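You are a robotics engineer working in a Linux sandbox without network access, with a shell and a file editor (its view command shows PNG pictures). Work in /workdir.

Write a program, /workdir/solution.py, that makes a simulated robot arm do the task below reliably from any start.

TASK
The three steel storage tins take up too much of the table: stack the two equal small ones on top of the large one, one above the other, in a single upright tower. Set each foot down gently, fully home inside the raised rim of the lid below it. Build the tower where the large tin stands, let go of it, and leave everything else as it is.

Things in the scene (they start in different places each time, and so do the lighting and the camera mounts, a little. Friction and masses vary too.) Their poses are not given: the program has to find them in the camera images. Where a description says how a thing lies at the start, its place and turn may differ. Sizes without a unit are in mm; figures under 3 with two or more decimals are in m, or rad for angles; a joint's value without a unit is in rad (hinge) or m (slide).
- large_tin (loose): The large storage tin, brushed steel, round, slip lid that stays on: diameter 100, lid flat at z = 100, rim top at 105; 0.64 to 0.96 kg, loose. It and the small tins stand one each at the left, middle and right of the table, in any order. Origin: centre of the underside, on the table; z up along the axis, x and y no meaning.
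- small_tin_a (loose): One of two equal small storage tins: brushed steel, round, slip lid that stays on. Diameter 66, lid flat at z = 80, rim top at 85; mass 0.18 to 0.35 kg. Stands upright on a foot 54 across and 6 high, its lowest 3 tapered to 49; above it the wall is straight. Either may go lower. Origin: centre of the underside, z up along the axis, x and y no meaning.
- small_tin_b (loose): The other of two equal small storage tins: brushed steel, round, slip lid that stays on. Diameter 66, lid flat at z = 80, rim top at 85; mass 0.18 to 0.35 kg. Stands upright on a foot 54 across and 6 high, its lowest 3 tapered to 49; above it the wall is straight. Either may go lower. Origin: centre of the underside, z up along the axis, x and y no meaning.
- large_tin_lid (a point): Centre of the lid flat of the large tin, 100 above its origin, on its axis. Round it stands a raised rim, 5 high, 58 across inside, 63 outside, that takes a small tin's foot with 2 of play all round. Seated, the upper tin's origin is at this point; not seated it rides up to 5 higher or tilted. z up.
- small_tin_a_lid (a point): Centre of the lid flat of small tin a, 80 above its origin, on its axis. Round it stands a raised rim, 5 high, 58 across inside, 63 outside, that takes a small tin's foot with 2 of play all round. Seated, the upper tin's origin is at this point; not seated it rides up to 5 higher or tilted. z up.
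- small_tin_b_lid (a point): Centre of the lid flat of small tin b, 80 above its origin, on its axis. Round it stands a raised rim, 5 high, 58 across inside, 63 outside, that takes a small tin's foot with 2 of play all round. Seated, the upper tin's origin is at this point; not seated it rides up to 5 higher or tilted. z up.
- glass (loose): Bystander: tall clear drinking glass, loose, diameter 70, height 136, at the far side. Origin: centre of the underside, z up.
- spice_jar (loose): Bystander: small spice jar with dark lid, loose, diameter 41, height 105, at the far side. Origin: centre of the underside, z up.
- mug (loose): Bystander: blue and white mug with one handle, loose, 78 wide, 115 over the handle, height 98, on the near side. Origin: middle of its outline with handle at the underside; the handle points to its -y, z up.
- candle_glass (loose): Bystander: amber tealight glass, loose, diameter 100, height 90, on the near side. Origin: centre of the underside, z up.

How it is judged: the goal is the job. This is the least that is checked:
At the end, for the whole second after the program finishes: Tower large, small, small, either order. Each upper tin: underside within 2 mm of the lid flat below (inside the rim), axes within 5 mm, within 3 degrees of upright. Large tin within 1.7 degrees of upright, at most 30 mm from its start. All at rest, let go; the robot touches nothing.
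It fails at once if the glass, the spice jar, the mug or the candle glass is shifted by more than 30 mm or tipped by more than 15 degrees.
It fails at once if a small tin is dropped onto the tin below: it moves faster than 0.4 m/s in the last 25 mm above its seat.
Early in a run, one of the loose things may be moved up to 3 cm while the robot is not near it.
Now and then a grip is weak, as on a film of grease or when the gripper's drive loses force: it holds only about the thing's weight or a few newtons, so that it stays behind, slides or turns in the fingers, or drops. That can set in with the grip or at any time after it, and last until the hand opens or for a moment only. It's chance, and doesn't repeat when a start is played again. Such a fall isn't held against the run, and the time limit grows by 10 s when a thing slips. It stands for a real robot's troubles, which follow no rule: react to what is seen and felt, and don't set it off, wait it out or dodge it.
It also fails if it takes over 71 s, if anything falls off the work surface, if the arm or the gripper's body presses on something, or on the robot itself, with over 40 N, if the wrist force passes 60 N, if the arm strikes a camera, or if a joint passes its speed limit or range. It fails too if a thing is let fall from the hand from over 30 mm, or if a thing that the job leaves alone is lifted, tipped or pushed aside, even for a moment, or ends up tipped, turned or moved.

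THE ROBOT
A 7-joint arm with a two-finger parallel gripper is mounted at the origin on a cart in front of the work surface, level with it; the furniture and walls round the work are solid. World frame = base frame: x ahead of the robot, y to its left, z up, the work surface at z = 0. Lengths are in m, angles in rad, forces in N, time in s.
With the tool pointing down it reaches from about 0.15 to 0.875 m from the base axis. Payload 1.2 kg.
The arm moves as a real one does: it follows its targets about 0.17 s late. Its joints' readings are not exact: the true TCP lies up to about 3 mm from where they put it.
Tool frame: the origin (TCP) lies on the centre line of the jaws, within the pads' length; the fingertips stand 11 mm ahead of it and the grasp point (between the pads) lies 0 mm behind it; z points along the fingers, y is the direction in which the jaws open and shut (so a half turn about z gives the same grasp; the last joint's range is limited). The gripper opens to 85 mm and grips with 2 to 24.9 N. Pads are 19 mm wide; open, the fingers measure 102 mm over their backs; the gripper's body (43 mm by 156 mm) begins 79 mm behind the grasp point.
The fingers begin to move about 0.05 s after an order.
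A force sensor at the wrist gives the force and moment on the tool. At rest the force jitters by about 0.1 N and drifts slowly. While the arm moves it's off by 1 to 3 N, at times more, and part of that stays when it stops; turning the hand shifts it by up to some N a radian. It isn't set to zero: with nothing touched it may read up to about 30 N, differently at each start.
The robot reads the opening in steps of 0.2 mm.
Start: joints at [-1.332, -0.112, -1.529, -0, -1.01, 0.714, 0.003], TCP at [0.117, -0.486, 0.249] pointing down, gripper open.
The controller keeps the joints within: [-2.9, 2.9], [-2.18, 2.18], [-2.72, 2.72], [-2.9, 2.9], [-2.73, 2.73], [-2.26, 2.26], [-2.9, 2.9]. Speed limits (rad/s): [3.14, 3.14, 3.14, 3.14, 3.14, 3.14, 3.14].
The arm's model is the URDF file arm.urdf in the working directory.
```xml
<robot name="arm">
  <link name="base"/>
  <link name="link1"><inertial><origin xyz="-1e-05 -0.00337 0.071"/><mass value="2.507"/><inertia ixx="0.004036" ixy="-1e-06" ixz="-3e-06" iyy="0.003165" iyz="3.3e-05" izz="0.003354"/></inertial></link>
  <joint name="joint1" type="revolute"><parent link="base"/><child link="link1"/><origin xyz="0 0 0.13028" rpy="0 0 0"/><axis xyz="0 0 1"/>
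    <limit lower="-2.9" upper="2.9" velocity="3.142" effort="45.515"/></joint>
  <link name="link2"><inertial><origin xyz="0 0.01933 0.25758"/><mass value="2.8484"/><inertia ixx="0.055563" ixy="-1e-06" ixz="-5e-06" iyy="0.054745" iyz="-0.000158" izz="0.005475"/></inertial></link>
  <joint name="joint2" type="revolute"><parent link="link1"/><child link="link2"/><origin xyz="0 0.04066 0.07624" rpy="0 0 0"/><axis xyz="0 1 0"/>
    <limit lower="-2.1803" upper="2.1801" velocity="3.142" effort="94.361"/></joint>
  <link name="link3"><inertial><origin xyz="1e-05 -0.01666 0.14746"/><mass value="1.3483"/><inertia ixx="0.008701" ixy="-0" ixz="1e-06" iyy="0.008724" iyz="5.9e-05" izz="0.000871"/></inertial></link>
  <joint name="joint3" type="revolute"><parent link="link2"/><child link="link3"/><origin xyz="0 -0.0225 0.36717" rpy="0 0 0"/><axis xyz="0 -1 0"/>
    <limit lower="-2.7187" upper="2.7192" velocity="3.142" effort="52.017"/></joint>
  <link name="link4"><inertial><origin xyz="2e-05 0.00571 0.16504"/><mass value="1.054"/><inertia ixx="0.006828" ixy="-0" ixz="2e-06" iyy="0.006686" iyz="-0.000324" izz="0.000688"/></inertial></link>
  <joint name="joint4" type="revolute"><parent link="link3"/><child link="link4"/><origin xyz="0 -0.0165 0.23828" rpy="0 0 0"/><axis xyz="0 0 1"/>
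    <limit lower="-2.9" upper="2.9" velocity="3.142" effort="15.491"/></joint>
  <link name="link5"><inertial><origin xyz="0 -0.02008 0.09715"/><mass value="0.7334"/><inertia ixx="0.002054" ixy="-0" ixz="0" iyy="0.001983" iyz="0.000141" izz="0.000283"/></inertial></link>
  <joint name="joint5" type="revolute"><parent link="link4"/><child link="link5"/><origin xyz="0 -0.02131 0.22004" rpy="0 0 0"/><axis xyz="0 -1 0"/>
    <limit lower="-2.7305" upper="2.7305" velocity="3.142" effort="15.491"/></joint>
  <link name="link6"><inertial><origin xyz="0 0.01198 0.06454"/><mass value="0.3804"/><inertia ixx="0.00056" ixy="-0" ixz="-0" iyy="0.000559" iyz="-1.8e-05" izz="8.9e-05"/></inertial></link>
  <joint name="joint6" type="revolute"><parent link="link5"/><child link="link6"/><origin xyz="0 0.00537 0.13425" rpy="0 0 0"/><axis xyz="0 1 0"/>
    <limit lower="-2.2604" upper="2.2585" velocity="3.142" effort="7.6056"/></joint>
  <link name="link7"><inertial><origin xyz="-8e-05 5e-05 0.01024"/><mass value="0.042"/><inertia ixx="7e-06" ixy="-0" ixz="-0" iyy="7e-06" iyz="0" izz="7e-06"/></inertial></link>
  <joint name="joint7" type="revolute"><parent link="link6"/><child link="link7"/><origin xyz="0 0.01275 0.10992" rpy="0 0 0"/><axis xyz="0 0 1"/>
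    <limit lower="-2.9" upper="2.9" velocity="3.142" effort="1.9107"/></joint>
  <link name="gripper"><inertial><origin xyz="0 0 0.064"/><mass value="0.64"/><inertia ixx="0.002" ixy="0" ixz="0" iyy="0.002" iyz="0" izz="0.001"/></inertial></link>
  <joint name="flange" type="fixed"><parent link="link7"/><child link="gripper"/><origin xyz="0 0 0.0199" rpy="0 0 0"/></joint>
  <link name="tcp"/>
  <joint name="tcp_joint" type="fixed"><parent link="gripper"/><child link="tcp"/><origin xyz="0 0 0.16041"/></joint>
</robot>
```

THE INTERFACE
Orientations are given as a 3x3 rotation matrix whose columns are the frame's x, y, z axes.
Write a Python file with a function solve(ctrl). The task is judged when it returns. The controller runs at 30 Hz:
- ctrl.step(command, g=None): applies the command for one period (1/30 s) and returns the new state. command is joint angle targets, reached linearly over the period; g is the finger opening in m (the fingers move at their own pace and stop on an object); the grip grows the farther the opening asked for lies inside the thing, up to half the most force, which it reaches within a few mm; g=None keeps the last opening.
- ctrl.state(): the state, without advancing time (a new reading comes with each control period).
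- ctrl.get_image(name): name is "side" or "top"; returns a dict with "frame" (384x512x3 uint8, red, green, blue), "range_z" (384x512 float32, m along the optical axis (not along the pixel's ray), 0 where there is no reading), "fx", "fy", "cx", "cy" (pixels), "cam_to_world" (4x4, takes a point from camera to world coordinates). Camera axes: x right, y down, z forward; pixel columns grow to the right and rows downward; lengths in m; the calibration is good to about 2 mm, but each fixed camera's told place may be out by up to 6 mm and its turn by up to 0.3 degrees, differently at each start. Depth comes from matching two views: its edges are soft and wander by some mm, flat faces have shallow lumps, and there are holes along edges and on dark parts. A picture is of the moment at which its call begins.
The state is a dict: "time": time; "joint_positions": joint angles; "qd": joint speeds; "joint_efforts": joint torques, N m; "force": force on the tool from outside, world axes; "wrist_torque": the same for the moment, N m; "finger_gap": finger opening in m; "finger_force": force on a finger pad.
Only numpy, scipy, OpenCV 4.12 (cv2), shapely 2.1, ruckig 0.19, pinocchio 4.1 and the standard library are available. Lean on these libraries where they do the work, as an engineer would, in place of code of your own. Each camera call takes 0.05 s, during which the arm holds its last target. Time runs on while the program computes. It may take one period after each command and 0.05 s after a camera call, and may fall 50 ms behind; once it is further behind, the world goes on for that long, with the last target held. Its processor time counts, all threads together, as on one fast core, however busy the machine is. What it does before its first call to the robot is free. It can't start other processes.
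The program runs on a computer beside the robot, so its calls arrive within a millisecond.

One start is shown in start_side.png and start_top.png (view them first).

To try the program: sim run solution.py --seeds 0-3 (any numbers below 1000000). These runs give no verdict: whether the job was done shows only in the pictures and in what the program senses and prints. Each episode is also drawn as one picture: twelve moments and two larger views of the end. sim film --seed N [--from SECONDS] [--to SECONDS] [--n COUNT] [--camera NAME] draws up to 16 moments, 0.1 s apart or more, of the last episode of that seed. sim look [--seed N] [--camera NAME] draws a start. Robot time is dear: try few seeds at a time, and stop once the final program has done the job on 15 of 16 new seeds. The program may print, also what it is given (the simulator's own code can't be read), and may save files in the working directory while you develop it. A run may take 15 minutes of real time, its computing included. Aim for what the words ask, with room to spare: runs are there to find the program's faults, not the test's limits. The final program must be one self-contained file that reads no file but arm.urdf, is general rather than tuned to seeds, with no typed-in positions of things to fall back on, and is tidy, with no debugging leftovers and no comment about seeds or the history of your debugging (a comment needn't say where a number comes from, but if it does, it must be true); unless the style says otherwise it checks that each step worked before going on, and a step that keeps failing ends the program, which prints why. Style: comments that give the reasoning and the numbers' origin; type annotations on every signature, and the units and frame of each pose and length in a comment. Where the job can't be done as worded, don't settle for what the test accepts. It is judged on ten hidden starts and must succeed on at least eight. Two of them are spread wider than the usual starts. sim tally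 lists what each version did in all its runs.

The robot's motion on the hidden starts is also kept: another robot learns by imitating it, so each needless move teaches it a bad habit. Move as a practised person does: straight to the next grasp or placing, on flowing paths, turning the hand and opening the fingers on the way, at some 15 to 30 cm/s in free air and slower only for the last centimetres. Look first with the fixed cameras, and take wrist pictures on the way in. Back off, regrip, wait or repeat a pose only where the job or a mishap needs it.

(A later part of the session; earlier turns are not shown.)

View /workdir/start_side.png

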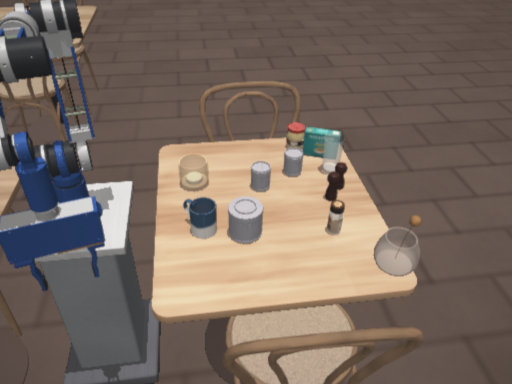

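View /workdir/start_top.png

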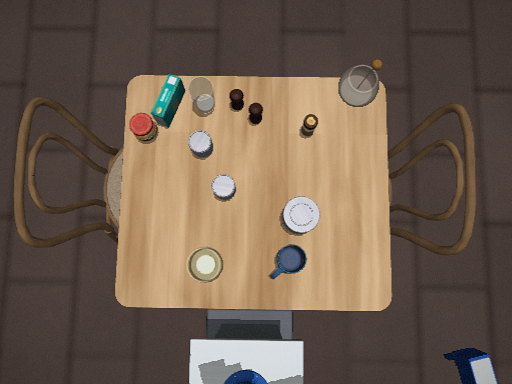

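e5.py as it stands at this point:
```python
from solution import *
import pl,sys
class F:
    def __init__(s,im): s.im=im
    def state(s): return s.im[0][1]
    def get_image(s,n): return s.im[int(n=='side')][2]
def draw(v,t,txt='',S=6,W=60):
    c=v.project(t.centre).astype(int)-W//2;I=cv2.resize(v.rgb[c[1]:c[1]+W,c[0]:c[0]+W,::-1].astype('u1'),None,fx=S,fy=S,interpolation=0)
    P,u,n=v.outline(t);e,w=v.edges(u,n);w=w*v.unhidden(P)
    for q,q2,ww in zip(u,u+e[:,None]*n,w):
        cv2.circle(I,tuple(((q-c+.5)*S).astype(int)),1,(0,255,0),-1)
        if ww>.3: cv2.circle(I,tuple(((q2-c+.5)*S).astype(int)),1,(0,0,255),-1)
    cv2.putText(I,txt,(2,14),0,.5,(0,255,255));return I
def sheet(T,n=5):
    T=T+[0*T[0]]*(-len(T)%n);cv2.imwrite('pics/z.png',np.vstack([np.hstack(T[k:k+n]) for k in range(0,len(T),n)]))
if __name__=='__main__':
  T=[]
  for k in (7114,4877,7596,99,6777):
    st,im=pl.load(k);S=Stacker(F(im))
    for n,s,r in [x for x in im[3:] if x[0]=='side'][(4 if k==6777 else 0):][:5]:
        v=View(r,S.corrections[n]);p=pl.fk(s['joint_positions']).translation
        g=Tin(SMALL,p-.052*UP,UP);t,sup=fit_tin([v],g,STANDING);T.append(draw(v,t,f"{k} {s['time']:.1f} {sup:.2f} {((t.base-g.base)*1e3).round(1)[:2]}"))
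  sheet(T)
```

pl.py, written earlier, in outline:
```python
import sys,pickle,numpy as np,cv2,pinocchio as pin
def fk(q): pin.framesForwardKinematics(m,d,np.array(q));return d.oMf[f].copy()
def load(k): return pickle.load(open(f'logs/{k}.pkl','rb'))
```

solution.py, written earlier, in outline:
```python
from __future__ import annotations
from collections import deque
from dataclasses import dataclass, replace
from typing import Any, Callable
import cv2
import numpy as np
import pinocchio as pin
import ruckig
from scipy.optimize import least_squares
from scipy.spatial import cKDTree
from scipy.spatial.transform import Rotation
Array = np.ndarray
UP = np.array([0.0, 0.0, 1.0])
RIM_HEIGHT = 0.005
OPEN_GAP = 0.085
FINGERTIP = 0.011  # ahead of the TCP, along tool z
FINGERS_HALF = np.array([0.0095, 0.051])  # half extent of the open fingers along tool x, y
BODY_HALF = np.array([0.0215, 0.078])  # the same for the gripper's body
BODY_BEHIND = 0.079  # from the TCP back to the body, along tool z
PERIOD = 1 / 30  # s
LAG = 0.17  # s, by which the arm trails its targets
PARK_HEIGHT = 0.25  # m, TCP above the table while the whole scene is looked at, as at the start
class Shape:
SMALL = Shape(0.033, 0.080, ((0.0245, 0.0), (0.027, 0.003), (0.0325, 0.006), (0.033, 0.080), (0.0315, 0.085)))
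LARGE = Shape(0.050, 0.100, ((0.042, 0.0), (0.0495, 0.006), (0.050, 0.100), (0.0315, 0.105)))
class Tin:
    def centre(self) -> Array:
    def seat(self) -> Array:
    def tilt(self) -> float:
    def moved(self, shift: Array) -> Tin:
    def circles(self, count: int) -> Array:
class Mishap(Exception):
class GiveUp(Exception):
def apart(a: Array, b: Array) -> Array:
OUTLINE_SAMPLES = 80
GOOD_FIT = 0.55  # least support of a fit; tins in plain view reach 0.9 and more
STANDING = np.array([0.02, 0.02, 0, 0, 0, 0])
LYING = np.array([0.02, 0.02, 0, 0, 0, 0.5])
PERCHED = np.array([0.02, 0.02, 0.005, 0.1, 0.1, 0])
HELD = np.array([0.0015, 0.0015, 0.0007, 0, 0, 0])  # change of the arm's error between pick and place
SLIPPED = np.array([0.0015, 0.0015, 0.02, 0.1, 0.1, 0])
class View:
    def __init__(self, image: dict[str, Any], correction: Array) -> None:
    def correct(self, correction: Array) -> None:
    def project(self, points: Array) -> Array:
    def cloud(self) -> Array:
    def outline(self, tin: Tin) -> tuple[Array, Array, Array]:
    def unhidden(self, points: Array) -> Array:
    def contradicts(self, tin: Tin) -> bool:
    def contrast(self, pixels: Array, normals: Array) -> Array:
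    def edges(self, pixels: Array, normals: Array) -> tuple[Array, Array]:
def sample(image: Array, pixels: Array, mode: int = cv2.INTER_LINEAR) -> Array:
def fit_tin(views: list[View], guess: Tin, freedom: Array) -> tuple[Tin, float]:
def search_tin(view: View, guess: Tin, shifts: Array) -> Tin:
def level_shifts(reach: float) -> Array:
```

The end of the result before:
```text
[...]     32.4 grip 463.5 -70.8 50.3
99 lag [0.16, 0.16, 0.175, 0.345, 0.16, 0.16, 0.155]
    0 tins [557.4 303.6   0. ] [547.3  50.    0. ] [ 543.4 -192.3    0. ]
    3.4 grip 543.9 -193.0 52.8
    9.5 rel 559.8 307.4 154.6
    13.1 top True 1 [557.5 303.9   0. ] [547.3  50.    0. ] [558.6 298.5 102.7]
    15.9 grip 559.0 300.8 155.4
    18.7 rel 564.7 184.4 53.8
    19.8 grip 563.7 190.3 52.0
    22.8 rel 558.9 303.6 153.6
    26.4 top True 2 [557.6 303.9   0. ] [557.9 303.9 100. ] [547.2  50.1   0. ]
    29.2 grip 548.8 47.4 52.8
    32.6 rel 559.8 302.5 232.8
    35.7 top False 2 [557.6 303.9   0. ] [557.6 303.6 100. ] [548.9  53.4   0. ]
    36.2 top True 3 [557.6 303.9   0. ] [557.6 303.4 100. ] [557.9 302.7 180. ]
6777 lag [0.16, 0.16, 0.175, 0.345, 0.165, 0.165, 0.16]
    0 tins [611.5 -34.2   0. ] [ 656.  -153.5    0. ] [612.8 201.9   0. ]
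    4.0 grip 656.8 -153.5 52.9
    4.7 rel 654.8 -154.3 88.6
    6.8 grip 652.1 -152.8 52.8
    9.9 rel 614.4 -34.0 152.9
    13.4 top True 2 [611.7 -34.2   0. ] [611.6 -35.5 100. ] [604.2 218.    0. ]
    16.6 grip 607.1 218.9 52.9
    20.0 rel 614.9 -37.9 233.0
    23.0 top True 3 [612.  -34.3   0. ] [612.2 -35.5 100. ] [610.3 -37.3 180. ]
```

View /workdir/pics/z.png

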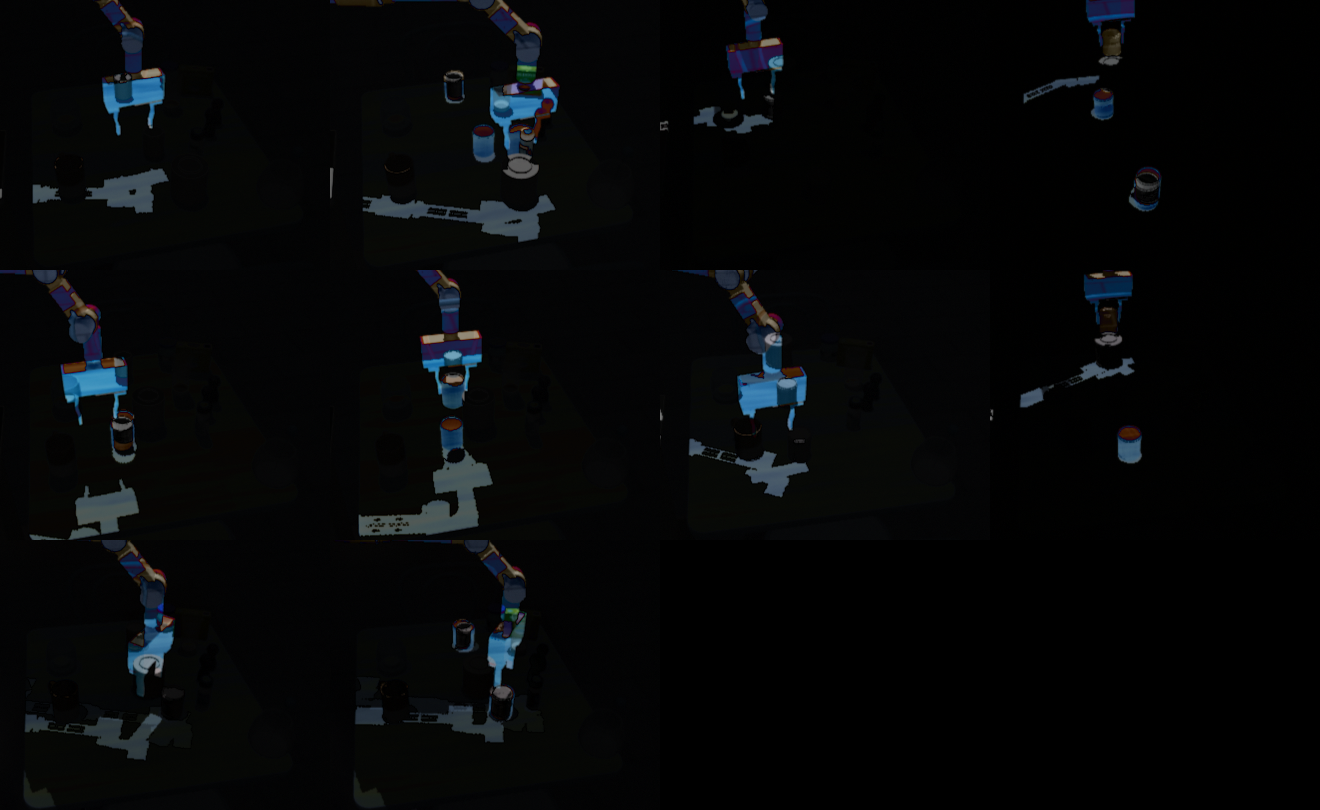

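```bash
cd /workdir; cat > e7.py <<'E'
from e5 import *
import solution as so
np.set_printoptions(suppress=True,linewidth=190)
D=[]
for k in (7114,4877,7596,99,6777,8769):
    st,im=pl.load(k);D.append((k,Stacker(F(im)),st,im))
class V(View):
    def __init__(s,im,c):
        super().__init__(im,c);x=s.rgb;s.blue=((x[...,2]>1.25*x[...,0]+4)).astype('f4')
        x=150/G*(x/150)**G;r,g,b=cv2.split(x);s.colour=cv2.merge([WL*(.3*r+.59*g+.11*b),r-b])
    def edges(s,p,n):
        e,w=super().edges(p,n);b=sample(s.blue,p[:,None]+np.arange(-2,3.1)[:,None]*n[:,None]).max(1);return e,w*(b<.3)
def ev(show=False):
    H=[];E=[];SU=[]
    for k,S,st,im in D:
        grips=[b['time'] for a,b in zip(st,st[1:]) if a['finger_force']<8<=b['finger_force']];g={}
        for n,s,r in im[1:]:
            if n!='side' or (k==8769 and s['time']>9): continue
            v=V(r,S.corrections[n]);p=pl.fk(s['joint_positions']).translation
            l,ls=fit_tin([v],S.tower[0].moved(np.array([0,.0015*(-1)**len(E),0])),STANDING)
            if not(k==7114 and s['time']>18): E.append((l.base-S.tower[0].base)[:2]*1e3)
            if s['finger_force']>8:
                t,sup=fit_tin([v],Tin(SMALL,p-(.0557 if k==8769 else .0528)*UP,UP),STANDING);g.setdefault(np.searchsorted(grips,s['time']+.01),[]).append(np.r_[(t.base-p)[:2]*1e3,sup,p[1],p[2]])
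        for x in g.values():
            x=np.array(x[:3])
            if len(x)>1 and abs(x[0,4]-.054)<.002:
                H+=list(x[1:,:2]-x[0,:2]);SU+=list(x[:,2])
                if show: print(k,*x[:,:4].round(2))
    H=np.array(H);E=np.array(E);print(G,WL,'held',H.mean(0).round(2),H.std(0).round(2),'large',E.mean(0).round(2),E.std(0).round(2),abs(E).max(0).round(1),'sup',np.percentile(SU,[0,10,50]).round(2))
for G in (1,1.6,2.2):
    for WL in (.1,.3,.7,1.5): ev()
G=1;WL=.3;ev(True)
for k,S,st,im in D:
    for i,(a,b) in enumerate(zip(st,st[1:])):
        if (b['finger_force']<8)!=(a['finger_force']<8):
            P=np.array([pl.fk(s['joint_positions']).translation for s in st[i:i+50]]);P-=P[0];P=P[:np.argmax(P[:,2]>.04)]
            if len(P): print(k,round(a['time'],1),'rel' if a['finger_force']>8 else 'grip',(abs(P[:,:2]).max(0)*1e3).round(1),end=' | ')
E
python3 e7.py
```

```text
1 0.1 held [ 0.32 -0.32] [0.97 2.27] large [-0.12 -0.83] [0.38 0.97] [1.4 3.6] sup [0.56 0.63 0.9 ]
1 0.3 held [0.49 0.27] [0.78 2.47] large [-0.17 -1.07] [0.42 1.08] [1.3 3.8] sup [0.53 0.66 0.85]
1 0.7 held [0.46 0.33] [0.93 2.88] large [-0.13 -1.43] [0.53 1.72] [2.5 7.5] sup [0.55 0.65 0.81]
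1 1.5 held [0.34 0.05] [1.23 3.95] large [-0.29 -2.66] [0.9  3.05] [3.8 9.5] sup [0.54 0.58 0.74]
1.6 0.1 held [ 0.38 -0.06] [0.88 2.28] large [-0.13 -1.25] [0.35 1.41] [1.1 6. ] sup [0.51 0.65 0.87]
1.6 0.3 held [0.43 0.3 ] [0.83 2.93] large [-0.15 -1.47] [0.46 1.78] [2.  7.5] sup [0.59 0.65 0.84]
1.6 0.7 held [ 0.37 -0.19] [0.95 3.82] large [-0.19 -1.85] [0.61 2.07] [2.9 8.7] sup [0.55 0.65 0.8 ]
1.6 1.5 held [ 0.31 -0.25] [1.2 4.3] large [-0.29 -2.87] [0.9  3.27] [ 3.8 10.5] sup [0.51 0.59 0.74]
2.2 0.1 held [ 0.35 -0.16] [0.95 2.84] large [-0.23 -1.85] [0.55 2.19] [3.1 9.3] sup [0.48 0.66 0.85]
2.2 0.3 held [ 0.33 -0.08] [0.89 3.85] large [-0.24 -2.02] [0.63 2.39] [3.1 9.3] sup [0.54 0.63 0.83]
2.2 0.7 held [ 0.31 -0.51] [1.06 4.26] large [-0.26 -2.37] [0.73 2.62] [3.1 9.5] sup [0.52 0.62 0.8 ]
2.2 1.5 held [ 0.22 -0.72] [1.21 4.75] large [-0.31 -3.07] [0.93 3.44] [ 3.7 10.4] sup [0.45 0.57 0.73]
7114 [ 0.41  0.32  0.98 -0.06] [ 0.62  0.52  0.96 -0.09] [-0.16 -1.41  0.8  -0.25]
7114 [ 1.28 -0.28  0.93  0.28] [ 1.91 -0.69  0.83 -0.08] [ 1.6   4.55  0.66 -0.25]
7114 [ 1.82  0.77  0.92 -0.32] [ 2.81  1.02  0.95 -0.32] [ 2.82 -0.01  0.79 -0.25]
7114 [ 2.71  1.77  0.9  -0.25] [ 2.46  0.87  0.82 -0.25] [ 3.95  0.93  0.84 -0.25]
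4877 [-3.61 -2.21  0.91  0.13] [-1.98 -0.89  0.68  0.14] [-2.03  2.74  0.92  0.31]
4877 [-4.55 -0.99  0.87 -0.28] [-3.4  -1.49  0.77  0.13] [-2.75 -3.33  0.79  0.3 ]
4877 [-4.14 -0.12  0.91  0.19] [-2.96  0.96  0.74  0.19] [-3.27  2.41  0.77  0.3 ]
7596 [ 1.84  0.59  0.81 -0.08] [ 3.09  1.7   0.78 -0.08] [ 2.38  2.76  0.76 -0.08]
7596 [ 1.13  0.8   0.92 -0.07] [ 0.86  1.19  0.88 -0.07] [ 1.07  2.06  0.88 -0.06]
99 [-1.07  2.68  0.96 -0.19] [-1.63 -1.16  0.92  0.12] [ 0.92 -0.19  0.9   0.3 ]
99 [-1.68 -4.    0.67  0.19] [-1.31 -1.08  0.81  0.19] [-1.28  2.42  0.9   0.3 ]
99 [-1.81  4.25  0.96  0.05] [-1.42  1.24  0.62  0.12] [-1.05  3.26  0.85  0.3 ]
6777 [-2.5   0.38  0.96 -0.15] [-3.05  0.88  0.75 -0.15] [-3.18 -0.98  0.86 -0.03]
6777 [-2.38  1.29  0.65  0.22] [-1.69 -3.32  0.53  0.14] [-3.21  1.26  0.79 -0.03]
8769 [-2.82 -0.01  0.97  0.12] [-3.12  1.78  0.86 -0.15] [-2.96  0.7   0.63 -0.16]
1 0.3 held [0.49 0.27] [0.78 2.47] large [-0.17 -1.07] [0.42 1.08] [1.3 3.8] sup [0.53 0.66 0.85]
7114 3.9 grip [7.2 0.6] | 7114 7.0 rel [1.9 0.7] | 7114 14.4 grip [ 5.9 11.1] | 7114 28.1 rel [2.8 1. ] | 7114 31.9 grip [6.5 3.1] | 7114 44.7 rel [3.8 1.7] | 7114 48.2 grip [7.7 3.8] | 7114 53.4 rel [1.8 0.7] | 4877 4.2 grip [10.5  2.8] | 4877 7.8 rel [1.7 0.9] | 4877 14.9 grip [8.6 6.7] | 4877 20.8 rel [1.  3.1] | 4877 26.8 grip [5.7 2. ] | 4877 30.1 rel [2.1 0.9] | 4877 31.1 grip [0.8 0.4] | 4877 31.8 rel [3.9 1.5] | 4877 33.6 grip [7.9 3.2] | 4877 37.2 rel [1.9 0.9] | 4877 43.2 grip [5.  3.6] | 7596 3.8 grip [5.  0.7] | 7596 7.4 rel [2.6 0.5] | 7596 9.7 grip [8.  1.3] | 7596 13.3 rel [2.1 0.3] | 7596 14.2 grip [1.6 0.5] | 7596 17.8 rel [1.6 0.3] | 7596 18.8 grip [0.8 0.1] | 7596 22.3 rel [1.6 0.3] | 7596 23.3 grip [0.9 0.1] | 7596 26.9 rel [1.6 0.3] | 7596 27.9 grip [0.9 0.1] | 7596 31.4 rel [1.7 0.3] | 7596 32.4 grip [1.  0.3] | 99 3.4 grip [9.6 8.5] | 99 9.4 rel [2.1 4.4] | 99 15.9 grip [6.8 8.7] | 99 18.7 rel [5.3 6. ] | 99 19.7 grip [4.5 0.9] | 99 22.8 rel [2.  5.2] | 99 29.1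 grip [9.1 0.3] | 99 32.6 rel [1.5 0.8] | 6777 4.0 grip [8.5 1.8] | 6777 4.7 rel [2.2 0.8] | 6777 6.8 grip [8.9 2. ] | 6777 9.9 rel [1.7 4.2] | 6777 16.5 grip [8.4 4. ] | 6777 20.0 rel [1.8 0.2] | 8769 4.2 grip [12.4 11.9] |
```

```bash
cd /workdir; cat > e8.py <<'E'
from pl import *
rows=[]
for a in sys.argv[1:]:
    k,a,b=a.split(':');st,_=load(k);st=[s for s in st if float(a)<=s['time']<=float(b)];g=lambda k:np.array([s[k] for s in st]);t=g('time')
    P=np.array([fk(q).translation for q in g('joint_positions')])*1e3;C=np.array([fk(q).translation for q in g('cmd')])*1e3
    F=g('force')-g('force')[:8].mean(0);M=g('wrist_torque')-g('wrist_torque')[:8].mean(0);Mf=M+np.cross([0,0,.2134],F)
    h=152.8 if P[:,2].min()<200 else 232.8
    rows.append(np.vstack([panel(t,np.clip(np.c_[P[:,2],C[:,2]]-h,-8,12),k+' z,cmd',600),panel(t,P[:,:2]-C[8,:2],'xy',600),panel(t,F,'F',600),panel(t,np.c_[-Mf[:,1],Mf[:,0]],'Fz*r',600)]))
cv2.imwrite('pics/p.png',np.vstack([np.hstack(rows[i:i+3]) for i in range(0,len(rows),3)]))
E
python3 e8.py 7114:18:24.7 7114:35:41.4 7114:51:53.6 4877:18.6:21 99:6.4:9.7 4877:35.9:37.5
```

View /workdir/pics/p.png

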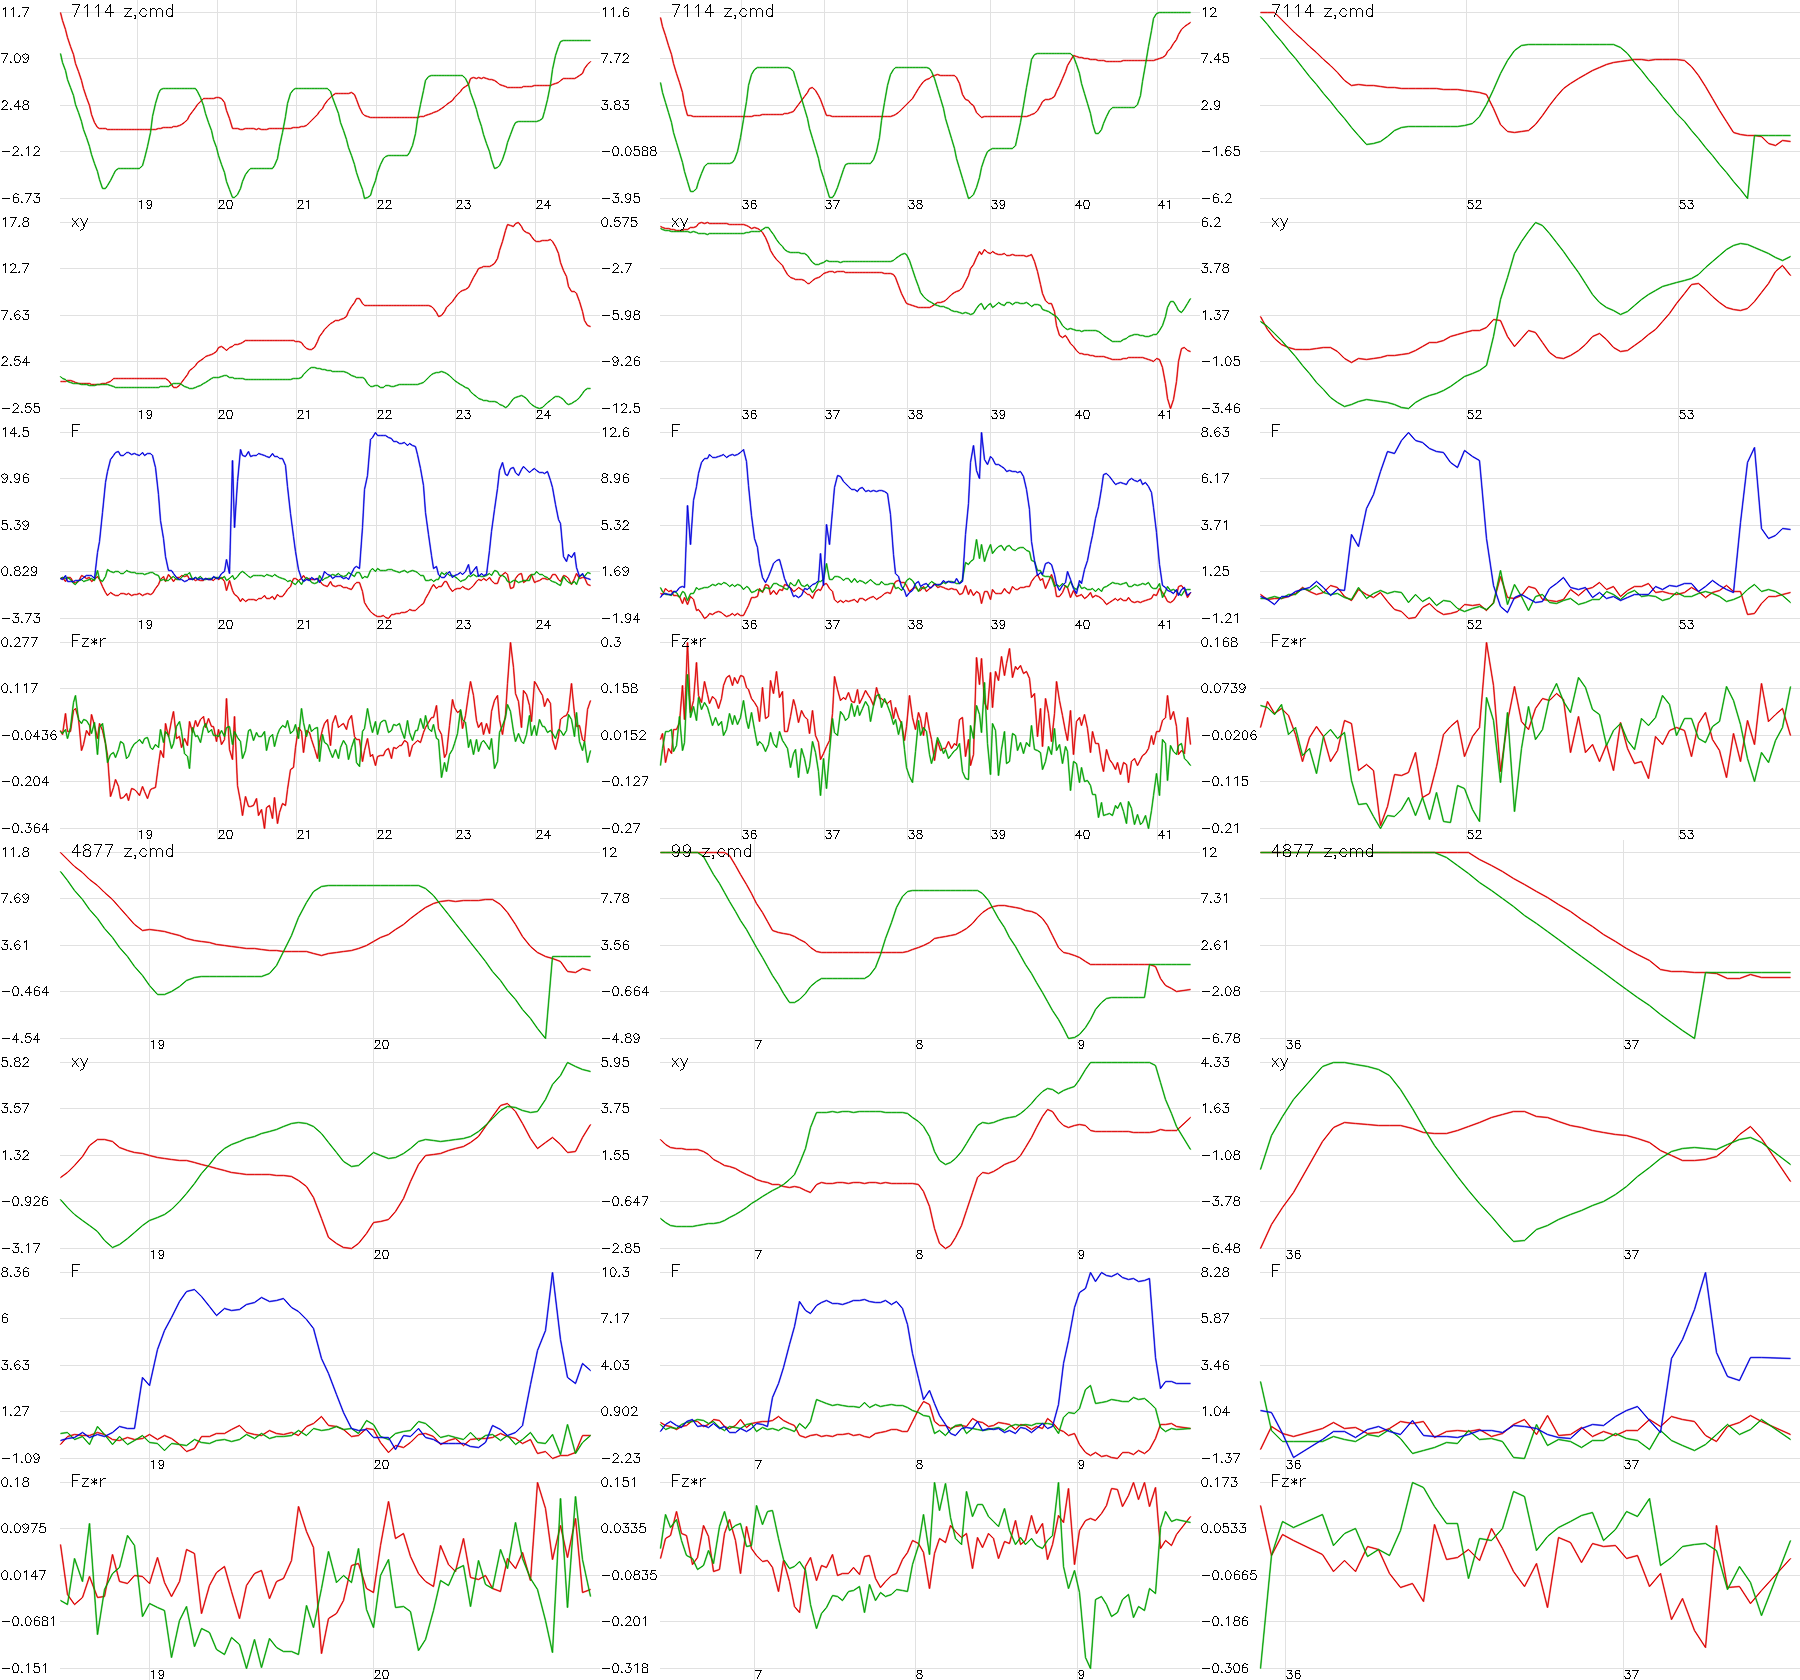

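```bash
cd /workdir; cat > e9.py <<'E'
from pl import *
from scipy.optimize import least_squares
np.set_printoptions(suppress=True,linewidth=170)
def prep(k,a,b):
    st,_=load(k);st=[s for s in st if a<=s['time']<=b];t=np.array([s['time'] for s in st]);Q=np.array([s['joint_positions'] for s in st]);C=np.array([s['cmd'] for s in st])
    tt=np.c_[t[1:]-1/30+1e-6,t[1:]].ravel();cc=np.c_[C[:-1,0],C[1:,0]].ravel();T=np.arange(t[0],t[-1],1/240)
    I=np.array([pin.crba(m,d,q)[0,0] for q in Q]);return t,Q[:,0],tt,cc,T,np.interp(T,t,I),np.array([s['joint_efforts'][0] for s in st])
S=[prep(4877,0,22),prep(99,0,20),prep(6777,0,22)]
def sim(p,s):
    t,Q,tt,cc,T,I,_=s;dl,tau,kp,kd,ki,ff,fc,aff=p;c=np.interp(T-dl,tt,cc).tolist();I=I.tolist();q=r=Q[0];v=z=rv=0;h=1/240;o=[]
    import math
    for k in range(len(T)):
        ra=(c[k]-r)/tau**2-2*rv/tau;rv+=h*ra;r+=h*rv;z+=h*(r-q);v+=h*((kp*(r-q)+kd*(ff*rv-v)+ki*z-fc*math.tanh(v/.01))/I[k]+aff*ra);q+=h*v;o.append(q)
    return np.interp(t,T,o)
r=least_squares(lambda p:np.concatenate([sim(p,s)-s[1] for s in S])*1e3,[.06,.05,50,5,20,.9,.1,.1],bounds=([0,.01,1,0,0,0,0,-1],[.2,.2,2000,200,3000,1.5,2,1.5]),x_scale=[.01,.01,10,1,10,.1,.1,.1],loss='soft_l1')
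print(r.x.round(3),r.fun.std(),[s[5].min().round(2) for s in S],[s[5].max().round(2) for s in S])
P=[]
for s in S:
    ref=np.interp(s[0]-.16,s[2],s[3]);P+=[panel(s[0],np.c_[s[1]-ref,sim(r.x,s)-ref]*1e3,'q1 - delayed cmd (mrad), model'),panel(s[0],np.gradient(ref,s[0]),'vel')]
cv2.imwrite('pics/p.png',np.vstack(P))
E
python3 e9.py
```

View /workdir/pics/p.png

```text
[  0.067   0.078 123.034  13.729   0.281   1.5     0.067   1.205] 2.3161764411976784 [np.float64(0.29), np.float64(0.29), np.float64(0.29)] [np.float64(1.12), np.float64(1.1), np.float64(1.3)]
```

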